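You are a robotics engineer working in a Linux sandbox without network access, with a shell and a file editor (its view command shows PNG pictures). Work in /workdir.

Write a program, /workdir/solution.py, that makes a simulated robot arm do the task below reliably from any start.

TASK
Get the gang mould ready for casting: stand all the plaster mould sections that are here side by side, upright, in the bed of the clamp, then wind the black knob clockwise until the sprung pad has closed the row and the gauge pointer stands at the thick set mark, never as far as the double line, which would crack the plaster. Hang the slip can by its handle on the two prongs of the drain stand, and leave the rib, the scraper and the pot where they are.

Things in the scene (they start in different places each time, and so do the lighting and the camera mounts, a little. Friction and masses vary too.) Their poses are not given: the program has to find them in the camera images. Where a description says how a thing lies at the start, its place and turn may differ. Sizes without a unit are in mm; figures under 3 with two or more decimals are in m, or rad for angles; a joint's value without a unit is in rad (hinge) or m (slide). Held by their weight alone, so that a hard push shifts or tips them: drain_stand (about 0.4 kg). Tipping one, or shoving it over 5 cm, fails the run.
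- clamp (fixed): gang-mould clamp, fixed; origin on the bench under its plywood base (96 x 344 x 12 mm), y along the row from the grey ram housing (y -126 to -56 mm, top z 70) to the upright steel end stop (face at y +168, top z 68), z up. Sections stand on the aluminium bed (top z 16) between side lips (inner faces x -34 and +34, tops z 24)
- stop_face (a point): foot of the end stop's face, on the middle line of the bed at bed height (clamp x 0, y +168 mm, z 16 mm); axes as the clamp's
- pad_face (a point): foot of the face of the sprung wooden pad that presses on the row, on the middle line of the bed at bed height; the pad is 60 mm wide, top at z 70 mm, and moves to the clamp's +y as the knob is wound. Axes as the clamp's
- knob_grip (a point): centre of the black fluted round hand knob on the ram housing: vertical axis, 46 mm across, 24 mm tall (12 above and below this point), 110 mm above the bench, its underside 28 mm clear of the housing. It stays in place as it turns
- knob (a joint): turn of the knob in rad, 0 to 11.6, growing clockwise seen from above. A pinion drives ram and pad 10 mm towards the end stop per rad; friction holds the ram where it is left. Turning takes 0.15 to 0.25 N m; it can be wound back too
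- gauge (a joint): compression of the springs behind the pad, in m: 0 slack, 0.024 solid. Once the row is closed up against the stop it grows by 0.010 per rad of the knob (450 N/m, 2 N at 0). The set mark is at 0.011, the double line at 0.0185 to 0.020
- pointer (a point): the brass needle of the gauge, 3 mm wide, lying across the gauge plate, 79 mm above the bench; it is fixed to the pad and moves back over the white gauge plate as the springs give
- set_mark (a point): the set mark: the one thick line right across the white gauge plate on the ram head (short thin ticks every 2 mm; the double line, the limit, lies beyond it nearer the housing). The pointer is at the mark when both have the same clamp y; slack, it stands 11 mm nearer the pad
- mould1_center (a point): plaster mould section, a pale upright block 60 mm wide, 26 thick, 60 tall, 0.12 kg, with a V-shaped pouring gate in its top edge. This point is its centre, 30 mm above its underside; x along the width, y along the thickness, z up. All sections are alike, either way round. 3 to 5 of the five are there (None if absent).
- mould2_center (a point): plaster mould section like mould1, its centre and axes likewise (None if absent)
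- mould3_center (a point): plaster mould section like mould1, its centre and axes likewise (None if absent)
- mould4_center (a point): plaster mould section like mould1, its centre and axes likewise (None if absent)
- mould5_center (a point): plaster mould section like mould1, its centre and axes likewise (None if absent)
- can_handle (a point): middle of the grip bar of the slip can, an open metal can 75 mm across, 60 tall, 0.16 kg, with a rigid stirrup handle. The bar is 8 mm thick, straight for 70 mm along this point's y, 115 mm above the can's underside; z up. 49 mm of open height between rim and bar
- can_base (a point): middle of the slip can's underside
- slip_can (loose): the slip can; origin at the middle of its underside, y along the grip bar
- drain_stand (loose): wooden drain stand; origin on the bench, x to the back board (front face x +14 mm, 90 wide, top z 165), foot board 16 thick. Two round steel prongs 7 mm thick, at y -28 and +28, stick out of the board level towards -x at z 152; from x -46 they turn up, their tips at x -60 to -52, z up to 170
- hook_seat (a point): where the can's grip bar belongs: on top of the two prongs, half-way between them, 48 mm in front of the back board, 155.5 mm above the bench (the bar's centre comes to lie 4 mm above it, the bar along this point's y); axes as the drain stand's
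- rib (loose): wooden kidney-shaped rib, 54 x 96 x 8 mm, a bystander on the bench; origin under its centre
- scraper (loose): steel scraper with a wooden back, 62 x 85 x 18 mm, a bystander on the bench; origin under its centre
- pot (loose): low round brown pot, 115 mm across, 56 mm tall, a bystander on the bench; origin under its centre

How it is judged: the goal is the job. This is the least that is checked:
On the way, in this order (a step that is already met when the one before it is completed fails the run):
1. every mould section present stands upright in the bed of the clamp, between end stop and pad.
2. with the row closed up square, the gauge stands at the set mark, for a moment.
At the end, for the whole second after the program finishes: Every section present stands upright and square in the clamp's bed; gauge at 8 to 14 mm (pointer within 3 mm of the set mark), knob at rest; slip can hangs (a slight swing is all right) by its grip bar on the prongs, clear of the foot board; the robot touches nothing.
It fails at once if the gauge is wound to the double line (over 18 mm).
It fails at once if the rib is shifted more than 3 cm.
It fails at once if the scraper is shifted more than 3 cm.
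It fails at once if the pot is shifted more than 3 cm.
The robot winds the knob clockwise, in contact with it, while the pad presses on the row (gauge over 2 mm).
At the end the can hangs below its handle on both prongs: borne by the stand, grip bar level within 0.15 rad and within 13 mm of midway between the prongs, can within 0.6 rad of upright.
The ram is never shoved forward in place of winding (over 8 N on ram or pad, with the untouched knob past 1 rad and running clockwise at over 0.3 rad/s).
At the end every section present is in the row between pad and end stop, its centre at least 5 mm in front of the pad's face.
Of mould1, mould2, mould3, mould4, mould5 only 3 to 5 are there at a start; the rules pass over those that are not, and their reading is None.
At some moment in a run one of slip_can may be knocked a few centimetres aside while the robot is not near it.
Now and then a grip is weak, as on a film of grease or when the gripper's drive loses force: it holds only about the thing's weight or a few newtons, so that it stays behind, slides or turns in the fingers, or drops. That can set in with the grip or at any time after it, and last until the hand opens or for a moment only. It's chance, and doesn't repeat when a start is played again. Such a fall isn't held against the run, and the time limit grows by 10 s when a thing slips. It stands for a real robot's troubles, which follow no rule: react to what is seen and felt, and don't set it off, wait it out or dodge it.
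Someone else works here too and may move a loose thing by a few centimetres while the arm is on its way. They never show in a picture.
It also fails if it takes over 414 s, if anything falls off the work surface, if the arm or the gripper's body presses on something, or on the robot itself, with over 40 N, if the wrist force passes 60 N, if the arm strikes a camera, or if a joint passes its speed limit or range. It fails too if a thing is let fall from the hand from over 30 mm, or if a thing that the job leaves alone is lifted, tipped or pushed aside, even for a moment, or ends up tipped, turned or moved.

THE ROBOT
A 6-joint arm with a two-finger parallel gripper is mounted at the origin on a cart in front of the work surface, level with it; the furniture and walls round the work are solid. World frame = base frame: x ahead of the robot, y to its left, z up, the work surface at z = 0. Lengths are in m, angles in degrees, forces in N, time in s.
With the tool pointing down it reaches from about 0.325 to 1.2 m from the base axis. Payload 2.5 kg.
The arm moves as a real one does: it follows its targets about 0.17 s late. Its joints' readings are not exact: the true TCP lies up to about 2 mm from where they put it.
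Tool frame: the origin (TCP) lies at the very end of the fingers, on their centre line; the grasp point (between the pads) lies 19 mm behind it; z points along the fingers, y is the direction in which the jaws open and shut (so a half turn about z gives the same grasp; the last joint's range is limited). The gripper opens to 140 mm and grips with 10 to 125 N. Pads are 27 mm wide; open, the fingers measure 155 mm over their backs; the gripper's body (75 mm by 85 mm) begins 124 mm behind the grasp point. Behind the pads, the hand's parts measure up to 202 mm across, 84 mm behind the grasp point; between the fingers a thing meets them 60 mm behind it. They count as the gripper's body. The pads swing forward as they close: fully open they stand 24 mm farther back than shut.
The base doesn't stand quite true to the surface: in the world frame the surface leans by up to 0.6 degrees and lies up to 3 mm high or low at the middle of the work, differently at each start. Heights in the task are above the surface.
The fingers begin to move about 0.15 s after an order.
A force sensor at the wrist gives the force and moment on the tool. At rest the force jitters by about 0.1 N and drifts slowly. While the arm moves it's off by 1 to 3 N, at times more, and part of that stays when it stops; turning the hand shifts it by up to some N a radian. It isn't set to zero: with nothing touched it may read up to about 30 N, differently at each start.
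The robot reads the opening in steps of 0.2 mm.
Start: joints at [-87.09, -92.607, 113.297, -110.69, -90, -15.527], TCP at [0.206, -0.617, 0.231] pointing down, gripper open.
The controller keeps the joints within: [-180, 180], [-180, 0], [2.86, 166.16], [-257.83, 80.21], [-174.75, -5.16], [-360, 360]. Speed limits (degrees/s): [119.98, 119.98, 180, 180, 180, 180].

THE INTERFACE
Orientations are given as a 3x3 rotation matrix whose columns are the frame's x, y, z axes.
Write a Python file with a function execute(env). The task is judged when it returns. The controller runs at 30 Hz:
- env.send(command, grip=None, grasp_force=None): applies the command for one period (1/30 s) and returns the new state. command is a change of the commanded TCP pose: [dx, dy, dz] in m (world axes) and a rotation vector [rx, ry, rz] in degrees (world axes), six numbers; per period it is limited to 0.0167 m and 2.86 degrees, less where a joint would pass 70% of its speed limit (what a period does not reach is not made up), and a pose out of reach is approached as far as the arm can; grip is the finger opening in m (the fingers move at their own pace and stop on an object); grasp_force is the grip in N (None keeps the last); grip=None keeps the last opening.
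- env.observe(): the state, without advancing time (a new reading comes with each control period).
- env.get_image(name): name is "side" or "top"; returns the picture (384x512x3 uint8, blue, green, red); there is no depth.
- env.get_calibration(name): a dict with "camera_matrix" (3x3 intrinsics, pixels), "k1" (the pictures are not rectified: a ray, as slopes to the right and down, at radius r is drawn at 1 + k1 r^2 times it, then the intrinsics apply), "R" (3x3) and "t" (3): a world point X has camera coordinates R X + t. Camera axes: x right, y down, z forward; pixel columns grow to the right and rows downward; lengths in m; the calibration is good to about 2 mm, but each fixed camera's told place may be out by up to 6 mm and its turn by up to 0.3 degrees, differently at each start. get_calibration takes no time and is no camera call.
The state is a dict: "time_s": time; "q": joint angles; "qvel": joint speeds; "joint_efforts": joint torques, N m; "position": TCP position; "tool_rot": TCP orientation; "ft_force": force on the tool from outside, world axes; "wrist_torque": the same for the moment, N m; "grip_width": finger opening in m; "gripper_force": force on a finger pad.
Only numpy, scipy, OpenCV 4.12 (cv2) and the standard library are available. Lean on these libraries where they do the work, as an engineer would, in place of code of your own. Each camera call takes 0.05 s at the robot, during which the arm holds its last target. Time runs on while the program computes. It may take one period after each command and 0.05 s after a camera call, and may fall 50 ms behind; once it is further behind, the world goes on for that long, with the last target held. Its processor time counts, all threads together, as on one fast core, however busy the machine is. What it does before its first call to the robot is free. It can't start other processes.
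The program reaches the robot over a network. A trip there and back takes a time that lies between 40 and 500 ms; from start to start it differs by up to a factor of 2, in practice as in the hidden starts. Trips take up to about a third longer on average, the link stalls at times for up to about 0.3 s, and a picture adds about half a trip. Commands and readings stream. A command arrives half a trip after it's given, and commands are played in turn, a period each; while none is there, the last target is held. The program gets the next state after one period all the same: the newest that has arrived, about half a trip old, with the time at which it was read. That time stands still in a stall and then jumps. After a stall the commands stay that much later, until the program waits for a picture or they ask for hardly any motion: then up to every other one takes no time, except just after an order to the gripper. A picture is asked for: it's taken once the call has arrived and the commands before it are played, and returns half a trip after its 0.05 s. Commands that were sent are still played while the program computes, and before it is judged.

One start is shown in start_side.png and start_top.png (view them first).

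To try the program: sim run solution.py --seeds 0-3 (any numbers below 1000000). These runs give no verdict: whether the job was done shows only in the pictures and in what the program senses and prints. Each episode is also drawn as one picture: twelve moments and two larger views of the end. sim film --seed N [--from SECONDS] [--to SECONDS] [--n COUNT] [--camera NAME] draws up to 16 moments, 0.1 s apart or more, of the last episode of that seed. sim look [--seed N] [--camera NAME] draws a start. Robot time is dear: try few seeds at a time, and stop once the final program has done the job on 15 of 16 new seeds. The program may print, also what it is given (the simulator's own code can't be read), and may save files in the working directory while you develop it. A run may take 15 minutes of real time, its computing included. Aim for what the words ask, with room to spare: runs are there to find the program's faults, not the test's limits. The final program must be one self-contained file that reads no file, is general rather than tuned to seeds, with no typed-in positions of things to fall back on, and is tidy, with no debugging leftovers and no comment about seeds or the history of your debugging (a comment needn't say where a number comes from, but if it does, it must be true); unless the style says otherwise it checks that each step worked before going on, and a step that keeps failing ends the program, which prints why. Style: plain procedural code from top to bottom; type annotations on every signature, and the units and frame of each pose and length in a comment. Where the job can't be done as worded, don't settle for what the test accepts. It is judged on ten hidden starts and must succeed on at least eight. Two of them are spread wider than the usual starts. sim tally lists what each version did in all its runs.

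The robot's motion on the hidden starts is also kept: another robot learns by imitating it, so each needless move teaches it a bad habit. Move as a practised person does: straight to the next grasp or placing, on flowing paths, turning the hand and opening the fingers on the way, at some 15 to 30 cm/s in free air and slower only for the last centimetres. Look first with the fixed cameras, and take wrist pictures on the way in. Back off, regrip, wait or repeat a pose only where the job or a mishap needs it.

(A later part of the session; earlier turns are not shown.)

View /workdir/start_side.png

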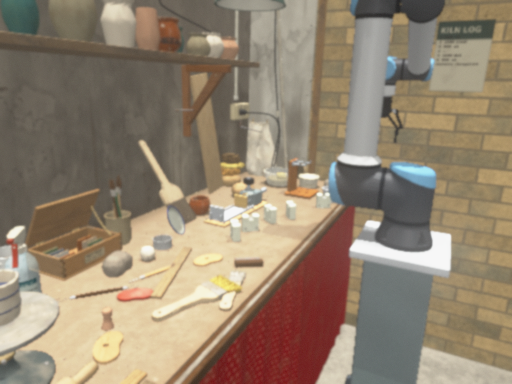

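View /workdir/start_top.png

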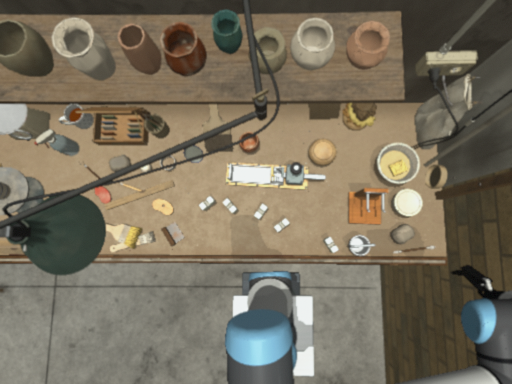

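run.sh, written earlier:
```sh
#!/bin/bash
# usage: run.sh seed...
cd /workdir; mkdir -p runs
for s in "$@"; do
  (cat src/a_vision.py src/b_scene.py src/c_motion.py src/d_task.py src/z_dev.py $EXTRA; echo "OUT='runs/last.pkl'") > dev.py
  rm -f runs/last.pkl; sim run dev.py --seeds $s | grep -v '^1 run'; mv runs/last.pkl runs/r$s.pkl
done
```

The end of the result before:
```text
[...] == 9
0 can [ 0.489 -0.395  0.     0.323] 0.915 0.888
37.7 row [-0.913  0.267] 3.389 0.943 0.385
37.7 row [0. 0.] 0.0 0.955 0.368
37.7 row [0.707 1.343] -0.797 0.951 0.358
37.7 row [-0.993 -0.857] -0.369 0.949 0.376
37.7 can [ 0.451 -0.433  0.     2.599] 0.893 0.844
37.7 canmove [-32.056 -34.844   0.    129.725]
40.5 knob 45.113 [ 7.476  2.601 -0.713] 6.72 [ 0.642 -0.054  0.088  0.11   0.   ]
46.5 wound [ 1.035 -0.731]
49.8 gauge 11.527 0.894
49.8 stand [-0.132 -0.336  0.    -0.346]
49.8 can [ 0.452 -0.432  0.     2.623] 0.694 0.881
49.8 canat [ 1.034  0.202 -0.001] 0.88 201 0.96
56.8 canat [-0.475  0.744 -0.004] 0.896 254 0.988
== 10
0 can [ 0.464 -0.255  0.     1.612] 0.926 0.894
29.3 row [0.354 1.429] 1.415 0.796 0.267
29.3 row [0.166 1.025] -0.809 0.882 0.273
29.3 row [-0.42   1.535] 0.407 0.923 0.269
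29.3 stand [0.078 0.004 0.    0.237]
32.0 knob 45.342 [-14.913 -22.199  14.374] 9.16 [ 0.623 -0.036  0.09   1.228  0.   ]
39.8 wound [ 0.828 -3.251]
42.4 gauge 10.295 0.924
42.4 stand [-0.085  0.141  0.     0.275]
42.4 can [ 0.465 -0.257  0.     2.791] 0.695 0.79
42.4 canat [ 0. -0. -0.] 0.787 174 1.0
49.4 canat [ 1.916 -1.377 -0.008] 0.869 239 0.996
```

```bash
cd /workdir && wc -l src/*.py && cat src/a_vision.py
```

```bash
cd /workdir && cat src/b_scene.py
```

```bash
cd /workdir && cat src/c_motion.py src/z_dev.py run.sh show.py pk.py lg.py
```

```bash
cd /workdir && cat src/d_task.py
```

```text
  457 src/a_vision.py
  358 src/b_scene.py
  186 src/c_motion.py
  475 src/d_task.py
   28 src/z_dev.py
 1504 total
"""Load and wind the gang-mould clamp, then hang the slip can on the drain stand.

Things are found by fitting drawn solid models to the pictures. The cameras and the lie of the bench
are calibrated against the robot's own hand on the way to the first section.

Conventions: lengths are in m and angles in rad, except that shapes and the points on them are in mm.
  pose of a thing: [x, y, z, yaw]; x, y and yaw in the world frame, z above the bench.
  pose of the hand: [x, y, z, yaw, pitch]; the TCP in the world frame, yaw the direction in which the
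      jaws move (not wrapped, so it also tells the last joint's turn), pitch the lean about that
      direction (0 is pointing straight down).
  pixel: (column, row).
"""
from functools import cache
from typing import Any, Callable, Optional, Sequence

import cv2
import numpy as np
from scipy.ndimage import convolve1d
from scipy.optimize import least_squares
from scipy.spatial.transform import Rotation

Array = np.ndarray
Faces = list[tuple[str, Array]]  # (name of its colour, corners in mm, anticlockwise from outside)

MM = 0.001
UP = np.array([0.0, 0.0, 1.0])

# The things, in mm, each in its own frame.
WIDTH, THICK, TALL = 60.0, 26.0, 60.0  # of a mould section
STOP_Y, BED_Z, LIP_Z = 168.0, 16.0, 24.0  # clamp: face of the end stop, tops of bed and lips
KNOB = np.array([18.2, -91.4, 110.0])  # clamp: centre of the knob
RAM_PER_RAD, SET_MARK = 10.0, 11.0  # the ram's travel per rad of the knob; the gauge's target
BAR_Z = 115.0  # can: centre of the grip bar
SEAT = np.array([-34.0, 0.0, 159.5])  # stand: centre of the grip bar when the can hangs

# The part of the bench that is searched: the range of x and of y, in m in the world frame.
WORK_AREA = ((0.30, 0.78), (-0.54, 0.47))
FINE = 5  # drawn samples per pixel, each way
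BLUR = {"top": 0.7, "side": 1.1}  # of the pictures, in pixels


# ---------------------------------------------------------------- shapes

def loft(name: str, low: Array, high: Array, smooth: bool = False) -> Faces:
    """Sides, bottom and top of the solid between two rings of points (mm, the shape's frame)."""
    count = len(low)
    sides = [(f"{name} side {0 if smooth else i}", np.array([low[i - 1], low[i], high[i], high[i - 1]]))
             for i in range(count)]
    return sides + [(f"{name} bottom", low[::-1]), (f"{name} top", high)]


def rectangle(x0: float, x1: float, y0: float, y1: float) -> Array:
    """The corners (x, y) of a rectangle between the given bounds (mm, the shape's frame)."""
    return np.array([[x0, y0], [x1, y0], [x1, y1], [x0, y1]], float)


def box(name: str, x0: float, x1: float, y0: float, y1: float, z0: float, z1: float) -> Faces:
    """A box between the given bounds (mm, the shape's frame)."""
    ring = np.c_[rectangle(x0, x1, y0, y1), np.zeros(4)]
    return loft(name, ring + z0 * UP, ring + z1 * UP)


def circle(x: float, y: float, z: float, radius: float, count: int = 16) -> Array:
    """A level ring of points (mm, the shape's frame)."""
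    angle = np.arange(count) * 2 * np.pi / count
    return np.c_[x + radius * np.cos(angle), y + radius * np.sin(angle), np.full(count, z)]


def drum(name: str, x: float, y: float, radius: float, z0: float, z1: float) -> Faces:
    """An upright cylinder (mm, the shape's frame)."""
    return loft(name, circle(x, y, z0, radius), circle(x, y, z1, radius), smooth=True)


def slab(name: str, outline: Sequence, half: float) -> Faces:
    """An anticlockwise (x, z) outline drawn out from y = -half to +half (mm, the shape's frame)."""
    ring = np.insert(np.array(outline, float), 1, 0, axis=1)
    return loft(name, ring + [0, half, 0], ring - [0, half, 0])


def pack(faces: Faces) -> dict:
    """A shape: its faces in drawing order, hindmost first, with all their corners (mm) in one array."""
    names = list(dict.fromkeys(name for name, _ in faces))
    ends = np.cumsum([len(corners) for _, corners in faces])
    return {"points": np.vstack([corners for _, corners in faces]), "starts": np.r_[0, ends[:-1]], "ends": ends,
            "colours": np.array([names.index(name) for name, _ in faces]), "names": names}


def section_shape() -> dict:
    """A mould section (mm; origin under its centre, x along the width, y along the thickness)."""
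    outline = [(10, 60), (3, 46), (-3, 46), (-10, 60), (-30, 60), (-30, 0), (30, 0), (30, 60)]
    faces = slab("section", outline, THICK / 2)
    return pack(faces[1:4] + faces[:1] + faces[4:])


def clamp_shape(ram: float, gauge: float = 0.0) -> dict:
    """The clamp (mm, clamp frame). ram is the y of the pad's face with slack springs; gauge their compression."""
    pad, head = ram - gauge, ram - 53
    return pack(
        box("base", -48, 48, -151, 193, 0, 12) + box("ram", -9, 9, min(ram - 222.5, -126), -126, 42, 56)
        + box("housing", -32, 37.7, -126, -56, 12, 70) + box("bed", -38, 38, -46, STOP_Y, 12, BED_Z)
        + box("lip", 34, 38, -46, STOP_Y, BED_Z, LIP_Z) + box("ram", -9, 9, -56, head, 42, 56)
        + box("head", -30, 30, head, head + 8, 18, 70) + box("spring", 12, 26, head + 8, pad - 11, 36, 52)
        + box("spring", -26, -12, head + 8, pad - 11, 36, 52) + box("pad", -30, 30, pad - 11, pad, 18, 70)
        + box("lip", -38, -34, -46, STOP_Y, BED_Z, LIP_Z) + box("plate", -35, -15, head + 1, ram - 4, 74, 77)
        + box("stop", -31.5, 31.5, STOP_Y, STOP_Y + 7.5, 12, 68) + drum("stem", *KNOB[:2], 8, 70, 98)
        + drum("knob", *KNOB[:2], 23.5, 98, 122) + [("hub", circle(*KNOB[:2], 123, 9.7))])


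def stand_shape() -> dict:
    """The drain stand (mm, stand frame)."""
    faces = (box("foot", -92, 32, -63.5, 63.5, 0, 16) + box("board", 14, 28, -45, 45, 16, 165)
             + box("plate", 11, 14, -36, 36, 142, 162))
    for y in (-28, 28):
        faces += box("prong", -50, 11, y - 3, y + 3, 149, 155) + box("prong", -59, -50, y - 3, y + 3, 151, 168)
    return pack(faces)


def can_shape() -> dict:
    """The slip can (mm; origin under its middle, y along the grip bar)."""
    lip, brim = circle(0, 0, 60, 34.5), circle(0, 0, 60, 37.5)
    faces = ([("floor", circle(0, 0, 4, 35))] + loft("inside", lip, circle(0, 0, 4, 33), smooth=True)[:-2]
             + loft("outside", circle(0, 0, 0, 36), brim, smooth=True)[:-1] + loft("rim", brim, lip, smooth=True)[:-2])
    for y in (-41, 41):
        faces += box("leg", -3, 3, y - 3, y + 3, 50, 112)
    return pack(faces + box("bar", -3.5, 3.5, -42, 42, BAR_Z - 3.5, BAR_Z + 3.5))


def tips_back(opening: float) -> float:
    """How far (mm) the finger tips stand behind the TCP at an opening (mm): they swing on 100 mm links."""
    return 100 - np.sqrt(100 ** 2 - (opening / 2 - 5) ** 2)


def hand_shape(opening: float) -> dict:
    """The gripper's outline at an opening (mm; origin at the TCP, x the way the jaws move, z towards the wrist)."""
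    x, z = opening / 2, tips_back(opening) + 3
    finger = (box("pad", x, x + 7.6, -11, 11, z, z + 66) + box("heel", x, x + 17, -11, 11, z + 66, z + 74.5)
              + slab("link", [(x + 2.3, z + 72), (x + 11.5, z + 72), (22, 158), (12.7, 158)], 11.7)
              + slab("link", [(x + 20, z + 70), (x + 29, z + 70), (61.5, 171), (52.3, 171)], 11))
    body = box("palm", -36, 36, -6, 6, 144.5, 200) + drum("neck", 0, 0, 35.7, 200, 263)
    knuckle = box("knuckle", 36, 58.5, -2, 2, 157, 173)
    return pack([(colour, corners * [side, side, 1]) for colour, faces in (("black", body + finger), ("grey", knuckle))
                 for _, corners in faces for side in (1, -1)])


def cap_shape() -> dict:
    """The slanted blue cap on the wrist, with the hand pointing down (mm; origin at the TCP, x along the arm)."""
    low, high = circle(-2, 1.5, 389.6, 45.5, 24), circle(-2, 1.5, 409.5, 42.8, 24)
    low[:, 2] -= 0.36 * low[:, 0]
    high[:, 2] -= 0.12 * high[:, 0]
    return pack(loft("cap", low, high, smooth=True))


def edges(shape: dict) -> Array:
    """Points (mm, the shape's frame) along a shape's edges, about 4 mm apart."""
    points = []
    for start, end in zip(shape["starts"], shape["ends"]):
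        corners = shape["points"][start:end]
        for here, there in zip(corners, np.roll(corners, 1, axis=0)):
            points.append(np.linspace(here, there, 2 + int(np.linalg.norm(here - there) / 4)))
    return np.unique(np.round(np.vstack(points), 1), axis=0)


SECTION, STAND, CAN, CAP = section_shape(), stand_shape(), can_shape(), cap_shape()
SECTION_EDGES, STAND_EDGES, CAN_EDGES = edges(SECTION), edges(STAND), edges(CAN)
SECTION_CENTRE = np.array([0.0, 0.0, TALL / 2])  # mm, the section's frame


# ---------------------------------------------------------------- frames and cameras

def turn(yaw: float) -> Array:
    """The matrix of a turn (rad) about the vertical."""
    cos, sin = np.cos(yaw), np.sin(yaw)
    return np.array([[cos, -sin, 0], [sin, cos, 0], [0, 0, 1]])


def wrap_half(angle: float) -> float:
    """The smallest angle (rad) that differs from this one by whole half turns."""
    return (angle + np.pi / 2) % np.pi - np.pi / 2


def bench_z(bench: Array, points: Array) -> Array:
    """The bench's world z (m) under world points; bench is (z at the middle of the work, x slope, y slope)."""
    return bench[0] + (points[..., :2] - [0.5, 0.0]) @ bench[1:]


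def to_world(scene: dict, pose: Array, local: Sequence) -> Array:
    """World points (m) of points (mm) given in the frame of a thing on the leaning bench."""
    points = np.asarray(local, float) * MM @ turn(pose[3]).T + pose[:3]
    lean = points[..., 2:] * np.r_[-scene["bench"][1:], 0]
    return points + lean + bench_z(scene["bench"], points)[..., None] * UP


def to_local(pose: Array, points: Array) -> Array:
    """Points (m; world x and y, z above the bench) in the frame of a thing (mm)."""
    return (points - pose[:3]) @ turn(pose[3]) / MM


def pose_on(pose: Array, local: Sequence) -> Array:
    """The pose of something that stands at a point (mm) of another thing's frame, turned like it."""
    return np.r_[pose[:3] + turn(pose[3]) @ np.asarray(local, float) * MM, pose[3]]


def placed(scene: dict, shape: dict, pose: Array) -> dict:
    """A shape at a pose on the bench, its points in the world frame (m)."""
    return {**shape, "points": to_world(scene, pose, shape["points"])}


def eye(camera: dict) -> Array:
    """The camera's place (m, world frame)."""
    return -camera["R"].T @ camera["t"]


def project(camera: dict, points: Array) -> Array:
    """The pixels of world points (m)."""
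    seen = points @ camera["R"].T + camera["t"]
    slope = seen[..., :2] / seen[..., 2:]
    slope = slope * (1 + camera["k1"] * (slope ** 2).sum(-1, keepdims=True))
    return slope * camera["camera_matrix"].diagonal()[:2] + camera["camera_matrix"][:2, 2]


def unproject(camera: dict, bench: Array, pixels: Array, heights: Array) -> Array:
    """The world points (m) seen at pixels that lie at given heights (m) above the bench."""
    slopes = cv2.undistortPoints(pixels.reshape(-1, 1, 2), camera["camera_matrix"], np.array([camera["k1"], 0, 0, 0]))
    rays = np.c_[slopes.reshape(-1, 2), np.ones(len(pixels))] @ camera["R"]
    origin = eye(camera)
    along = (bench_z(bench, origin) + heights - origin[2]) / (rays[:, 2] - rays[:, :2] @ bench[1:])
    return origin + along[:, None] * rays


def arm_heading(hand: Array) -> float:
    """The first joint's angle (rad) for a hand pose that points down: the TCP is 174 mm left of the arm's plane."""
    return np.arctan2(hand[1], hand[0]) - np.arcsin(0.174 / np.hypot(hand[0], hand[1]))


def arm_balls(hand: Array, opening: Optional[float]) -> Array:
    """Balls (x, y, z, radius; m, world frame) that fill the arm at a hand pose that points down.

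    The gripper is included at the opening (mm), or left out if that is None.
    """
    out, left, _ = turn(arm_heading(hand)).T
    tcp, jaw = hand[:3], turn(hand[3])[:, 0]
    wrist, shoulder = tcp + 0.36 * UP, 0.18 * UP
    forearm = wrist - 0.12 * out - 0.135 * left
    limbs = [(tcp + 0.275 * UP, wrist + 0.02 * UP, 0.048), (wrist, wrist - 0.14 * out, 0.048),
             (wrist - 0.12 * out, forearm - 0.02 * left, 0.048), (forearm, forearm - 0.25 * out + 0.13 * UP, 0.046),
             (shoulder, shoulder + 0.2 * left, 0.1), (shoulder + 0.176 * left, 0.5 * UP + 0.176 * left, 0.085)]
    if opening is not None:
        limbs.append((tcp + 0.17 * UP, tcp + 0.25 * UP, 0.043))
        for side in (jaw, -jaw):
            pad = tcp + (opening / 2 + 4) * MM * side
            limbs += [(pad + 0.012 * UP, pad + 0.07 * UP, 0.016),
                      (pad + 0.012 * side + 0.08 * UP, tcp + 0.05 * side + 0.165 * UP, 0.024)]
    return np.vstack([np.linspace([*start, radius], [*end, radius], 7) for start, end, radius in limbs])


def seen_share(camera: dict, balls: Array, points: Array) -> float:
    """The share of world points (m) whose lines of sight miss the balls (m, world frame)."""
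    rays = points - eye(camera)
    rays /= np.linalg.norm(rays, axis=1, keepdims=True)
    offsets = balls[:, :3] - eye(camera)
    misses = (offsets ** 2).sum(1)[:, None] - (offsets @ rays.T) ** 2
    return float((misses > balls[:, 3:] ** 2).all(0).mean())


def balls_mask(camera: dict, balls: Array) -> Array:
    """The pixels that balls (m, world frame) cover."""
    mask = np.zeros((384, 512), np.uint8)
    radii = balls[:, 3] * camera["camera_matrix"][0, 0] / (balls[:, :3] @ camera["R"][2] + camera["t"][2])
    for centre, radius in zip(project(camera, balls[:, :3]), radii):
        cv2.circle(mask, (round(centre[0]), round(centre[1])), round(radius + 1), 1, -1)
    return mask > 0


# ---------------------------------------------------------------- fitting shapes to pictures

def make_shot(camera: dict, image: Array, balls: Array) -> dict:
    """Prepare a picture taken with the arm's balls (m, world frame) in the way.

    Shadows change the bench's brightness but hardly its hue, so "colour" plays down whatever is a
    multiple of the bench's colour, and "paleness" is the log ratio of blue to red against the bench's.
    """
    raw, hidden = image.astype(np.float32), balls_mask(camera, balls)
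    grid = np.stack(np.meshgrid(np.arange(0.34, 0.7, 0.02), np.arange(-0.3, 0.4, 0.02), 0), -1).reshape(-1, 3)
    columns, rows = project(camera, grid).astype(int).T
    bench = np.median(raw[rows, columns][~hidden[rows, columns]], axis=0)
    weights = 3 * (np.eye(3) - 0.78 * np.outer(bench, bench) / (bench @ bench))
    paleness = np.log((raw[..., 0] + 4) / (raw[..., 2] + 4) * (bench[2] + 4) / (bench[0] + 4))
    return {"camera": camera, "raw": raw, "colour": cv2.transform(raw, weights), "hidden": hidden,
            "paleness": np.where(hidden, 0, paleness).astype(np.float32)}


def window(camera: dict, solids: list[dict], margin: int) -> tuple[slice, slice]:
    """The rows and columns of the picture round placed shapes, with a margin in pixels."""
    pixels = project(camera, np.vstack([solid["points"] for solid in solids]))
    low = np.clip(pixels.min(0) - margin, 0, [508, 380]).astype(int)
    high = np.clip(pixels.max(0) + margin + 2, low + 4, [512, 384]).astype(int)
    return slice(low[1], high[1]), slice(low[0], high[0])


def render(camera: dict, solids: list[dict], area: tuple[slice, slice]) -> Array:
    """Each colour's share of every pixel of a window, for placed shapes; the background's share comes first."""
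    height, width = area[0].stop - area[0].start, area[1].stop - area[1].start
    canvas = np.zeros((height * FINE, width * FINE), np.uint8)
    count = 1
    for solid in solids:
        starts, ends = solid["starts"], solid["ends"]
        spots = (project(camera, solid["points"]) - [area[1].start, area[0].start] + 0.5) * FINE - 0.5
        after = np.arange(1, len(spots) + 1)
        after[ends - 1] = starts
        facing = np.add.reduceat(spots[:, 0] * spots[after, 1] - spots[:, 1] * spots[after, 0], starts) < 0
        corners = np.round(spots * 16).astype(np.int32)
        for i in np.flatnonzero(facing):
            cv2.fillPoly(canvas, [corners[starts[i]:ends[i]]], int(count + solid["colours"][i]), shift=4)
        count += len(solid["names"])
    used = np.union1d([0], np.flatnonzero(cv2.calcHist([canvas], [0], None, [256], [0, 256])))
    ranks = np.searchsorted(used, np.arange(256)).astype(np.uint8)
    cells = ((np.arange(height * FINE) // FINE * width)[:, None] + np.arange(width * FINE) // FINE) * len(used)
    counts = np.bincount((cells + cv2.LUT(canvas, ranks)).ravel(), minlength=height * width * len(used))
    shares = counts.reshape(height, width, -1).astype(np.float32) / FINE ** 2
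    return cv2.GaussianBlur(shares, (7, 7), camera["blur"]).reshape(height, width, -1)


def covering(shot: dict, solids: list[dict]) -> dict:
    """The shot with the pixels of some placed shapes counted as hidden too."""
    hidden = shot["hidden"].copy()
    for solid in solids:
        area = window(shot["camera"], [solid], 3)
        hidden[area] |= render(shot["camera"], [solid], area)[..., 0] < 0.9
    return {**shot, "hidden": hidden, "paleness": shot["paleness"] * ~hidden}


def hidden_share(shot: dict, solid: dict, layer: str = "hidden") -> float:
    """The share of a placed shape's pixels that are marked in a layer of a shot."""
    area = window(shot["camera"], [solid], 3)
    return float(shot[layer][area][render(shot["camera"], [solid], area)[..., 0] < 0.5].mean())


def backdrop(patch: Array, free: Array) -> Array:
    """A guess at what lies behind a thing: the colours of the free pixels round it, spread inwards."""
    stack = np.dstack([patch, np.ones(free.shape, np.float32)]) * free[..., None]
    spread = cv2.GaussianBlur(stack, (0, 0), 1.2) + 1e-3 * cv2.GaussianBlur(stack, (0, 0), 4) + 1e-7 * stack.mean((0, 1))
    return spread[..., :3] / np.maximum(spread[..., 3:], 1e-12)


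def unexplained(pixels: Array, shares: Array, behind: Array) -> Array:
    """What is left of the pixels once every face has been given the colour that suits them best."""
    rest, faces = pixels - shares[:, :1] * behind, shares[:, 1:]
    colours = np.linalg.solve(faces.T @ faces + 0.02 * np.eye(faces.shape[1]), faces.T @ rest + 0.02 * pixels.mean(0))
    return (rest - faces @ colours).ravel().astype(float)


def comparer(shot: dict, solids: list[dict]) -> Callable[[list[dict]], Array]:
    """A function that gives the misfit of any placed shapes in the visible pixels that these ones cover.

    With no shapes it gives the pixels' spread about their mean.
    """
    camera = shot["camera"]
    area = window(camera, solids, 6)
    patch, visible = shot["colour"][area], ~shot["hidden"][area]
    inside = render(camera, solids, area)[..., 0] < 0.9
    mask = (cv2.dilate(inside.astype(np.uint8), np.ones((3, 3), np.uint8)) > 0) & visible
    behind = shot["empty"][area] if "empty" in shot else backdrop(patch, visible & ~inside)
    pixels, behind = patch[mask], behind[mask]

    def misfit(trial: list[dict]) -> Array:
        if len(pixels) < 30:
            return np.ones(1)
        if not trial:
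            return (pixels - pixels.mean(0)).ravel()
        return unexplained(pixels, render(camera, trial, area)[mask], behind)

    return misfit


def improve(misfit: Callable[[Array], Array], values: Array, steps: Array, tries: int) -> tuple[Array, Array]:
    """Lower a misfit by robust least squares; steps are changes of the values worth about a third of a pixel."""
    origin = np.full(len(values), 3.0)  # least_squares takes the length of its first step from the start's size

    def residual(trial: Array) -> Array:
        return misfit(values + (trial - origin) * steps)

    def jacobian(trial: Array) -> Array:
        return np.stack([(residual(trial + unit) - residual(trial - unit)) / 2 for unit in np.eye(len(trial))], 1)

    result = least_squares(residual, origin, jacobian, loss="soft_l1", f_scale=12, max_nfev=tries, xtol=0.03, ftol=0.005)
    return values + (result.x - origin) * steps, result.fun


def fit(shot: dict, build: Callable[[Array], list[dict]], start: Sequence, steps: Sequence,
        rounds: int, focus: slice = slice(None)) -> tuple[Array, float]:
    """Adjust the values from which build() places shapes until the shapes in focus match the shot.

    Returns the values and the match's quality: the share of the pixels' variance that is explained.
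    """
    def residual(trial: Array) -> Array:
        return misfit(build(trial))

    values = np.array(start, float)
    for _ in range(rounds):
        misfit = comparer(shot, build(values)[focus])
        values, rest = improve(residual, values, np.array(steps, float), 4)
    return values, 1 - float(np.mean(rest ** 2) / np.mean(misfit([]) ** 2))


def fit_pose(scene: dict, shot: dict, shape: dict, pose: Array, rounds: int,
             others: Sequence[dict] = ()) -> tuple[Array, float]:
    """Refine x, y and yaw of a thing's pose, with other placed shapes behind it; returns it and the match's quality."""
    def build(values: Array) -> list[dict]:
        return [*others, placed(scene, shape, np.insert(values, 2, pose[2]))]

    steps = [1.2 * MM, 1.2 * MM, 1.5 / np.abs(shape["points"][:, :2]).max()]
    values, quality = fit(shot, build, pose[[0, 1, 3]], steps, rounds, focus=slice(-1, None))
    return np.insert(values, 2, pose[2]), quality


def fit_pixel(shot: dict, solid: dict, point: Array) -> tuple[Array, float]:
    """Slide a placed shape across the picture; returns the pixel of its world point (m), and the match's quality."""
    across = shot["camera"]["R"][:2]

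    def build(shift: Array) -> list[dict]:
        return [{**solid, "points": solid["points"] + shift @ across}]

    shift, quality = fit(shot, build, [0, 0], [1.3 * MM] * 2, 3)
    return project(shot["camera"], point + shift @ across), quality


def search(shot: dict, limits: tuple[float, float], height: float, outlines: Sequence, yaws: Sequence,
           count: int) -> list[tuple[Array, float]]:
    """The best few poses, with their scores, of a thing's outline in the top shot's paleness.

    outlines are convex polygons (x, y in mm, the thing's frame) at a height (m) above the bench.
    limits are the paleness outside and inside them.
    """
    cell = 3 * MM
    rim = int(np.linalg.norm(np.vstack(outlines), axis=1).max() * MM / cell) + 5
    xs, ys = (np.arange(low - rim * cell, high + rim * cell, cell) for low, high in WORK_AREA)
    grid = np.stack(np.meshgrid(xs, ys, height, indexing="ij"), -1)[:, :, 0]
    plan = cv2.remap(shot["paleness"], project(shot["camera"], grid).astype(np.float32), None, cv2.INTER_LINEAR)
    plan = np.clip((plan - limits[0]) / (limits[1] - limits[0]), 0, 1)
    plan[::2, ::2] += 0.25  # a faint pattern, against which specks on the bare bench score low
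    scores = []
    for yaw in yaws:
        polygons = [(outline @ turn(yaw)[:2, :2].T)[:, ::-1] * MM / cell for outline in outlines]
        columns, rows = np.abs(np.vstack(polygons)).max(0).astype(int) + 4
        template = np.zeros((2 * rows + 1, 2 * columns + 1), np.float32)
        for polygon in polygons:
            cv2.fillConvexPoly(template, np.round((polygon + [columns, rows]) * 16).astype(np.int32), 1, shift=4)
        part = plan[rim - rows:rows - rim, rim - columns:columns - rim]
        scores.append(cv2.matchTemplate(part, cv2.GaussianBlur(template, (0, 0), 1), cv2.TM_CCOEFF_NORMED))
    best, peaks = np.max(scores, axis=0), []
    for _ in range(count):
        i, j = np.unravel_index(best.argmax(), best.shape)
        yaw = yaws[np.argmax([score[i, j] for score in scores])]
        peaks.append((np.array([xs[i + rim], ys[j + rim], 0, yaw]), float(best[i, j])))
        cv2.circle(best, (int(j), int(i)), 8, -1, -1)
    return peaks
```

```text

# ---------------------------------------------------------------- finding the things

class Failure(Exception):
    """A step cannot be done; the message says why."""


def row_poses(scene: dict) -> list[Array]:
    """The poses of the sections in the bed."""
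    return [pose_on(scene["clamp"], (0, y, BED_Z)) for y in scene["row"]]


def clamp_solids(scene: dict, ram: float) -> list[dict]:
    """The clamp with its ram at a place (mm, clamp y of the slack pad) and the sections in it, placed in the world."""
    gauge = max(ram - (min(scene["row"], default=np.inf) - THICK / 2), 0)
    return ([placed(scene, clamp_shape(ram, gauge), scene["clamp"])]
            + [placed(scene, SECTION, pose) for pose in row_poses(scene)])


def other_solids(scene: dict) -> list[dict]:
    """The stand and the can, placed in the world."""
    return [placed(scene, STAND, scene["stand"]), placed(scene, CAN, scene["can"])]


def loose_solids(scene: dict) -> list[dict]:
    """The sections that stand on the bench, placed in the world."""
    return [placed(scene, SECTION, pose) for pose in scene["loose"]]


def is_scenery(scene: dict, solid: dict) -> bool:
    """Whether a placed shape lies mostly on something pale that was there from the start and is not the job's."""
    return "scenery" in scene["first"]["top"] and hidden_share(scene["first"]["top"], solid, "scenery") > 0.55


def find_clamp(scene: dict, shot: dict) -> tuple[Array, float]:
    """The clamp's pose and its ram's place (mm, clamp y of the pad's face) in a top shot."""
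    def build(values: Array) -> list[dict]:
        return [placed(scene, clamp_shape(values[3]), np.insert(values[:3], 2, 0))]

    outline = [rectangle(-37, 37, -48, 175), rectangle(-31, 43, -127, -57), rectangle(-3, 13, -215, -126)]
    pose, _ = search(shot, (0, 0.25), 0.03, outline, np.radians(np.arange(-45, 46, 3)), 1)[0]
    values, quality = fit(shot, build, [*pose[[0, 1, 3]], 8], [1.2 * MM, 1.2 * MM, 0.007, 1.3], 4)
    if quality < 0.65:
        raise Failure("the clamp is not to be seen")
    return np.insert(values[:3], 2, 0), values[3]


def find_stand(scene: dict, shot: dict) -> Optional[Array]:
    """The drain stand's pose in a top shot, if it is there."""
    yaws = np.radians(np.arange(-60, 61, 5))
    fits = [fit_pose(scene, shot, STAND, search(shot, (-0.3, -0.6), 0.016, [rectangle(-92, 32, -63, 63)], part, 1)[0][0], 3)
            for part in (yaws[:12], yaws[12:])]  # the foot is square, so its outline alone may be a quarter turn out
    pose, quality = fits[np.argmax([quality for _, quality in fits])]
    return pose if quality > 0.7 else None


def find_can(scene: dict, shot: dict) -> Optional[Array]:
    """The pose of the can, if a top shot shows it standing in full view on the bench or on the stand's foot."""
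    shot = covering(shot, clamp_solids(scene, scene["ram"]))
    for pose, score in search(shot, (0.1, 0.35), 0.05, [circle(0, 0, 0, 38)[:, :2]], [0], 4):
        if score < 0.6 or is_scenery(scene, placed(scene, CAN, pose)):
            continue
        x, y, _ = to_local(scene["stand"], pose[:3])
        pose[2] = 16 * MM if -92 < x < 14 and abs(y) < 63 else 0
        trials = [np.r_[pose[:3], yaw] for yaw in np.radians(np.arange(0, 180, 10))]
        misfit = comparer(shot, [placed(scene, CAN, trial) for trial in trials[::3]])
        pose = trials[np.argmin([np.abs(misfit([placed(scene, CAN, trial)])).sum() for trial in trials])]
        pose, quality = fit_pose(scene, shot, CAN, pose, 3)
        dbg("can", pose, score, quality)
        if score + quality > 1.45:
            return pose if hidden_share(shot, placed(scene, CAN, pose)) < 0.1 else None
    return None


def can_is_at(scene: dict, shot: dict, pose: Array, tolerance: float) -> bool:
    """Whether a top shot, which may show only part of it, has the can within a tolerance (m) of a pose."""
    solid, centre = placed(scene, CAN, pose), to_world(scene, pose, (0, 0, 60))
    area = window(shot["camera"], [solid], 3)
    body = (render(shot["camera"], [solid], area)[..., 0] < 0.1) & ~shot["hidden"][area]
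    if body.sum() < 60:
        return False
    pixel, _ = fit_pixel(shot, solid, centre)
    shift = unproject(shot["camera"], scene["bench"], pixel[None], pose[2] + 60 * MM)[0] - centre
    dbg("canat", shift * 1e3, _, body.sum(), np.mean(shot["paleness"][area][body] > 0.15))
    return np.mean(shot["paleness"][area][body] > 0.15) > 0.85 and np.linalg.norm(shift) < tolerance


def follow_can_and_stand(scene: dict, shot: dict) -> bool:
    """Follow the stand and the can if a top shot shows them moved; returns whether it makes sure of the can's place."""
    if hidden_share(shot, placed(scene, STAND, scene["stand"])) < 0.3:
        stand = find_stand(scene, shot)
        dbg("stand", stand is not None and (stand - scene["stand"]) * [1e3, 1e3, 1, 57])
        if stand is not None and np.linalg.norm(stand[:2] - scene["stand"][:2]) > 4 * MM:
            scene["stand"] = stand
    can = find_can(scene, shot)
    if can is None:
        return can_is_at(scene, shot, scene["can"], 4 * MM)
    dbg("canmove", (can - scene["can"]) * [1e3, 1e3, 1, 57])
    if np.linalg.norm(can[:2] - scene["can"][:2]) > 3 * MM or abs(wrap_half(can[3] - scene["can"][3])) > 0.2:
        scene["can"] = can
    return True


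def gate_depth(scene: dict, shot: dict, pose: Array) -> float:
    """How much darker the pouring gate of an upright section is than its top on either side, as a share."""
    points = [(x, y, z) for x, z in ((-20, 60), (20, 60), (-6.5, 53), (6.5, 53)) for y in (-5, 0, 5)]
    pixels = project(shot["camera"], to_world(scene, pose, points)).astype(np.float32)
    shades = cv2.remap(shot["raw"], pixels[None], None, cv2.INTER_LINEAR).reshape(4, -1).mean(1)
    return float(1 - shades[2:].min() / shades[:2].mean())


def find_sections(scene: dict, shot: dict) -> list[Array]:
    """The poses of the sections that stand upright on the bench in full view of a top shot."""
    bare = covering(shot, clamp_solids(scene, scene["ram"]) + other_solids(scene))
    found = []
    for pose, score in search(bare, (0, 0.18), 0.045, [rectangle(-31, 31, -14, 14)], np.radians(np.arange(0, 180, 12)), 7):
        if score > 0.68 and not is_scenery(scene, placed(scene, SECTION, pose)):
            pose, quality = fit_pose(scene, bare, SECTION, pose, 2)
            gate = gate_depth(scene, shot, pose)
            dbg("sec", pose, score, quality, gate)
            is_new = all(np.linalg.norm(pose[:2] - other[:2]) > 20 * MM for other in found)
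            if is_new and gate > 0.1 and score + quality > 1.66 and in_view(scene, shot, pose):
                found.append(pose)
    return found


def in_view(scene: dict, shot: dict, pose: Array) -> bool:
    """Whether the arm leaves a section at a pose free in a top shot."""
    return hidden_share(shot, placed(scene, SECTION, pose)) < 0.05


def follow_sections(scene: dict, shot: dict) -> None:
    """Bring the list of loose sections up to date with a top shot."""
    found, unseen = find_sections(scene, shot), []
    for old in scene["loose"]:
        gaps = [np.linalg.norm(old[:2] - new[:2]) for new in found] + [np.inf]
        if min(gaps) < 3 * MM:
            new = found[np.argmin(gaps)]
            new += np.r_[old[:3] - new[:3], wrap_half(old[3] - new[3])] / 2
        elif min(gaps) > 45 * MM and not in_view(scene, shot, old):
            unseen.append(old)
    scene["loose"] = found + unseen


def check_row(scene: dict, shot: dict) -> None:
    """Strike from the row the sections that a top shot does not show upright and square in their places."""
    solids, sound = clamp_solids(scene, scene["ram"]), []
    for i, (y, pose) in enumerate(zip(scene["row"], row_poses(scene))):
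        seen, quality = fit_pose(scene, shot, SECTION, pose, 2, solids[:i + 1] + solids[i + 2:])
        off_x, off_y, _ = np.abs(to_local(pose, seen[:3]))
        dbg("row", to_local(pose, seen[:3])[:2], np.degrees(seen[3] - pose[3]), quality, gate_depth(scene, shot, seen))
        if off_x < 5.5 and off_y < 9 and abs(seen[3] - pose[3]) < 0.17 and gate_depth(scene, shot, seen) > 0.12:
            sound.append(y)
    scene["row"] = sound


def read_ram(scene: dict, shot: dict) -> float:
    """The ram's place (mm, clamp y of the slack pad) in a top shot, with the row closed up."""
    def build(values: Sequence) -> list[dict]:
        return clamp_solids(scene, values[0])

    misfit, places = comparer(shot, build([0])), np.arange(0, min(scene["row"]) + 8, 4.0)
    start = places[np.argmin([np.abs(misfit(build([place]))).sum() for place in places])]
    values, quality = fit(shot, build, [start], [1.3], 2)
    dbg("gauge", values[0] - min(scene["row"]) + 13, quality)
    if quality < 0.6:
        raise Failure("the gauge cannot be read")
    return values[0]


def survey(told: dict, images: dict, hand: Array) -> dict:
    """Build the scene from the calibrations as told and the first pictures, taken with the open hand at a pose.

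    The scene holds the poses of "clamp", "stand", "can" and the "loose" sections, the clamp y (mm) of
    the sections in the "row" and of the slack pad ("ram"), and the calibration with its evidence.
    """
    told = {name: {**told[name], "blur": BLUR[name]} for name in told}
    first = {name: make_shot(told[name], images[name], arm_balls(hand, 140)) for name in told}
    scene = {"told": told, "cameras": told, "errors": np.zeros(15), "bench": np.zeros(3), "first": first,
             "marks": [], "ties": [], "row": []}
    top = first["top"]
    scene["clamp"], scene["ram"] = find_clamp(scene, top)
    scene["stand"] = find_stand(scene, top)
    if scene["stand"] is None:
        raise Failure("the drain stand is not to be seen")
    scene["can"] = find_can(scene, top)
    if scene["can"] is None:
        raise Failure("the slip can is not to be seen")
    scene["loose"] = find_sections(scene, top)
    scene["count"] = len(scene["loose"])
    if not 3 <= scene["count"] <= 5:
        raise Failure(f"{scene['count']} mould sections are to be seen, not 3 to 5")
    top["scenery"] = covering(top, loose_solids(scene) + other_solids(scene)
                              + clamp_solids(scene, scene["ram"]))["paleness"] > 0.12
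    return scene


# ---------------------------------------------------------------- calibrating against the robot

def corrected(told: dict, change: Array) -> dict:
    """A calibration turned about the camera by change[:3] (rad) and shifted by change[3:] (m, camera axes)."""
    rotation = Rotation.from_rotvec(change[:3]).as_matrix()
    return {**told, "R": rotation @ told["R"], "t": rotation @ told["t"] + change[3:]}


def calibrate(scene: dict) -> None:
    """Solve for the cameras' errors and the lie of the bench, and carry the things' poses over.

    The evidence is "marks" (camera, world point of the robot in m, pixel) and "ties" (top pixel,
    height above the bench in m, side pixel).
    """
    spreads = np.array(([0.002] * 3 + [3 * MM] * 3) * 2 + [2 * MM, 0.005, 0.005])  # rad, m and slopes

    def unpack(scaled: Array) -> tuple[dict, Array]:
        change = scaled * spreads
        return {"top": corrected(scene["told"]["top"], change[:6]),
                "side": corrected(scene["told"]["side"], change[6:12])}, change[12:]

    def misses(scaled: Array) -> Array:
        cameras, bench = unpack(scaled)
        errors = [project(cameras[name], point) - pixel for name, point, pixel in scene["marks"]]
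        if scene["ties"]:
            top, heights, side = map(np.array, zip(*scene["ties"]))
            errors += list(project(cameras["side"], unproject(cameras["top"], bench, top, heights)) - side)
        errors = np.concatenate(errors) / 0.25  # a good match is right to a quarter of a pixel
        return np.r_[scaled, errors / (1 + errors ** 2 / 4) ** 0.25]

    solution = least_squares(misses, scene["errors"], max_nfev=12, ftol=1e-4)
    cameras, bench = unpack(solution.x)
    dbg("calib", solution.x, solution.fun[15:] * .25)
    things = [(scene["clamp"], 50), (scene["stand"], 100), (scene["can"], 80)] + [(pose, 55) for pose in scene["loose"]]
    for pose, height in things:  # height: mm, of the parts by which the thing was found
        pixels = project(scene["cameras"]["top"], to_world(scene, pose, [(-50, 0, height), (50, 0, height)]))
        points = unproject(cameras["top"], bench, pixels, pose[2] + height * MM)
        pose[:2] = points.mean(0)[:2] + bench[1:] * height * MM
        pose[3] = np.arctan2(points[1, 1] - points[0, 1], points[1, 0] - points[0, 0])
    scene.update(errors=solution.x, cameras=cameras, bench=bench)


def mark_cap(scene: dict, image: Array, hand: Array) -> None:
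    """Note where a top picture shows the wrist's blue cap, with the hand at a pose."""
    solid = {**CAP, "points": CAP["points"] * MM @ turn(arm_heading(hand)).T + hand[:3]}
    raw = image.astype(np.float32)
    blueness = 2 * np.maximum(raw[..., :1] - raw[..., 2:], 0)
    shot = {"camera": scene["cameras"]["top"], "colour": blueness, "empty": np.zeros_like(blueness),
            "hidden": np.zeros(image.shape[:2], bool)}
    point = hand[:3] + 0.4 * UP
    pixel, quality = fit_pixel(shot, solid, point)
    dbg("cap", pixel - project(shot["camera"], point), quality)
    if quality > 0.85:
        scene["marks"].append(("top", point, pixel))


def mark_hand(scene: dict, image: Array, hand: Array, opening: float) -> None:
    """Note where a side picture shows the gripper, at a hand pose and an opening (mm)."""
    shape, camera, first = hand_shape(opening), scene["cameras"]["side"], scene["first"]["side"]
    solid = {**shape, "points": shape["points"] * MM @ turn(hand[3]).T + hand[:3]}
    shot = {"camera": camera, "colour": image.astype(np.float32), "empty": first["raw"],
            "hidden": first["hidden"] | balls_mask(camera, arm_balls(hand, None))}
    point = hand[:3] + 0.09 * UP
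    pixel, quality = fit_pixel(shot, solid, point)
    dbg("hand", pixel - project(camera, point), quality)
    if quality > 0.65:
        scene["marks"].append(("side", point, pixel))


def tie_views(scene: dict) -> None:
    """Find the things of the first top picture in the first side picture, nearest first."""
    camera = scene["cameras"]["side"]
    shot = {**scene["first"]["side"], "camera": camera}
    things = [(clamp_shape(scene["ram"]), scene["clamp"], 50), (STAND, scene["stand"], 70)]
    things += [(SECTION, pose, 40) for pose in scene["loose"]]
    for i in np.argsort([np.linalg.norm(pose[:3] - eye(camera)) for _, pose, _ in things]):
        shape, pose, height = things[i]  # height: mm, of the point that is tied
        solid, point = placed(scene, shape, pose), to_world(scene, pose, (0, 0, height))
        if hidden_share(shot, solid) < 0.3:
            pixel, quality = fit_pixel(shot, solid, point)
            dbg("tie", height, pixel - project(camera, point), quality)
            if quality > 0.75:
                scene["ties"].append((project(scene["cameras"]["top"], point), height * MM, pixel))
        shot = covering(shot, [solid])
    scene["first_solids"] = loose_solids(scene)


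# ---------------------------------------------------------------- finding a section that has fallen

def tumbled(lie: Array) -> dict:
    """A section placed in the world by its lie: its centre (m, world frame) and its rotation vector (rad)."""
    return {**SECTION, "points": Rotation.from_rotvec(lie[3:]).apply((SECTION["points"] - SECTION_CENTRE) * MM) + lie[:3]}


def resting(scene: dict, place: Array, rotation: Rotation) -> Array:
    """The lie of a section with a rotation that rests on the bench or the clamp's floor at a world x, y (m)."""
    points = rotation.apply((SECTION_EDGES - SECTION_CENTRE) * MM) + np.r_[place, 0]
    x, y, _ = np.abs(to_local(pose_on(scene["clamp"], (0, 21, 0)), points)).T
    floor = (y < 172) * np.select([x < 35, x < 38, x < 48], [BED_Z, LIP_Z, 12]) * MM + bench_z(scene["bench"], points)
    return np.r_[place, (floor - points[:, 2]).max(), rotation.as_rotvec()]


def against_first(scene: dict, shot: dict, name: str) -> dict:
    """A shot with the known things hidden, and with the first picture less its sections as the empty scene."""
    first = {**scene["first"][name], "camera": shot["camera"]}
    bare = ~covering({**first, "hidden": np.zeros_like(first["hidden"])}, scene["first_solids"])["hidden"]
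    bare = cv2.erode(bare.astype(np.uint8), np.ones((3, 3), np.uint8)) > 0
    empty = np.where(bare[..., None], first["colour"], backdrop(first["colour"], bare))
    stop = placed(scene, pack(box("stop", -31, 31, STOP_Y, STOP_Y + 8, 12, 68)), scene["clamp"])
    known = clamp_solids(scene, scene["ram"])[1:] + [stop] + loose_solids(scene) + other_solids(scene)[1:]
    shot = covering({**shot, "hidden": shot["hidden"] | first["hidden"]}, known)
    gain = np.median(shot["colour"][~shot["hidden"]], axis=0) / np.median(empty[~shot["hidden"]], axis=0)
    return {**shot, "empty": (empty * gain).astype(np.float32)}


def find_stray(scene: dict, shots: dict) -> Array:
    """The lie of a section that is in none of the scene's lists, from a top and a side shot."""
    shots = {name: against_first(scene, shot, name) for name, shot in shots.items()}
    top = shots["top"]
    change = np.minimum(np.linalg.norm(top["colour"] - top["empty"], axis=2), 100) * ~top["hidden"]
    clamp = covering({**top, "hidden": np.zeros_like(top["hidden"])}, clamp_solids(scene, scene["ram"])[:1])["hidden"]
    change *= clamp | ((top["paleness"] > 0.1) & ~scene["first"]["top"]["scenery"])
    grid = np.stack(np.meshgrid(*[np.arange(low, high, 4 * MM) for low, high in WORK_AREA], 0.035), -1).reshape(-1, 3)
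    columns, rows = project(top["camera"], grid).round().astype(int).T
    place = grid[cv2.GaussianBlur(change, (0, 0), 5)[rows, columns].argmax(), :2]
    zone = placed(scene, pack(drum("zone", 0, 0, 70, 0, 85)), np.r_[place, 0, 0])
    views = [comparer(shot, [zone]) for shot in shots.values()]

    def misfit(lie: Array) -> Array:
        return np.concatenate([view([tumbled(lie)]) for view in views])

    def cost(lie: Array) -> float:
        return float(np.sqrt(144 + misfit(lie) ** 2).sum())

    def settled(values: Array, start: Rotation) -> Array:
        return resting(scene, values[:2], Rotation.from_rotvec(values[2:]) * start)

    def polished(lie: Array) -> Array:
        def misfit_at_rest(values: Array) -> Array:
            return misfit(settled(values, rotation))

        for _ in range(2):
            rotation = Rotation.from_rotvec(lie[3:])
            values, _ = improve(misfit_at_rest, np.r_[lie[:2], 0, 0, 0], np.array([2 * MM] * 2 + [0.06] * 3), 6)
            lie = settled(values, rotation)
        return lie

    finalists = []
    offsets = [np.zeros(2)] + list(circle(0, 0, 0, 15, 6)[:, :2] * MM)
    for tip, span in (((0, 0), 180), ((180, 0), 180), ((90, 0), 360), ((0, 90), 360)):  # upright, inverted, flat, on edge
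        lies = [resting(scene, place + offset, Rotation.from_euler("xyz", (*tip, yaw), degrees=True))
                for offset in offsets for yaw in np.degrees(scene["clamp"][3]) + np.arange(0, span, 22.5)]
        finalists.append(polished(min(lies, key=cost)))
    best = min(finalists, key=cost)
    twins = Rotation.from_rotvec(best[3:]) * Rotation.from_euler("y", [0, 90, 180, 270], degrees=True)
    best = min((polished(np.r_[best[:3], twin.as_rotvec()]) for twin in twins), key=cost)  # only the gate tells these apart
    dbg("stray", place, best[:3], Rotation.from_rotvec(best[3:]).as_matrix().T.ravel(), [round(cost(lie) - cost(best)) for lie in finalists], cost(best) / cost(best + [0, 0, 0.5, 0, 0, 0]))
    if cost(best) > 0.95 * cost(best + np.r_[0.5 * UP, 0, 0, 0]):
        raise Failure("a mould section is missing and cannot be found")
    return best
```

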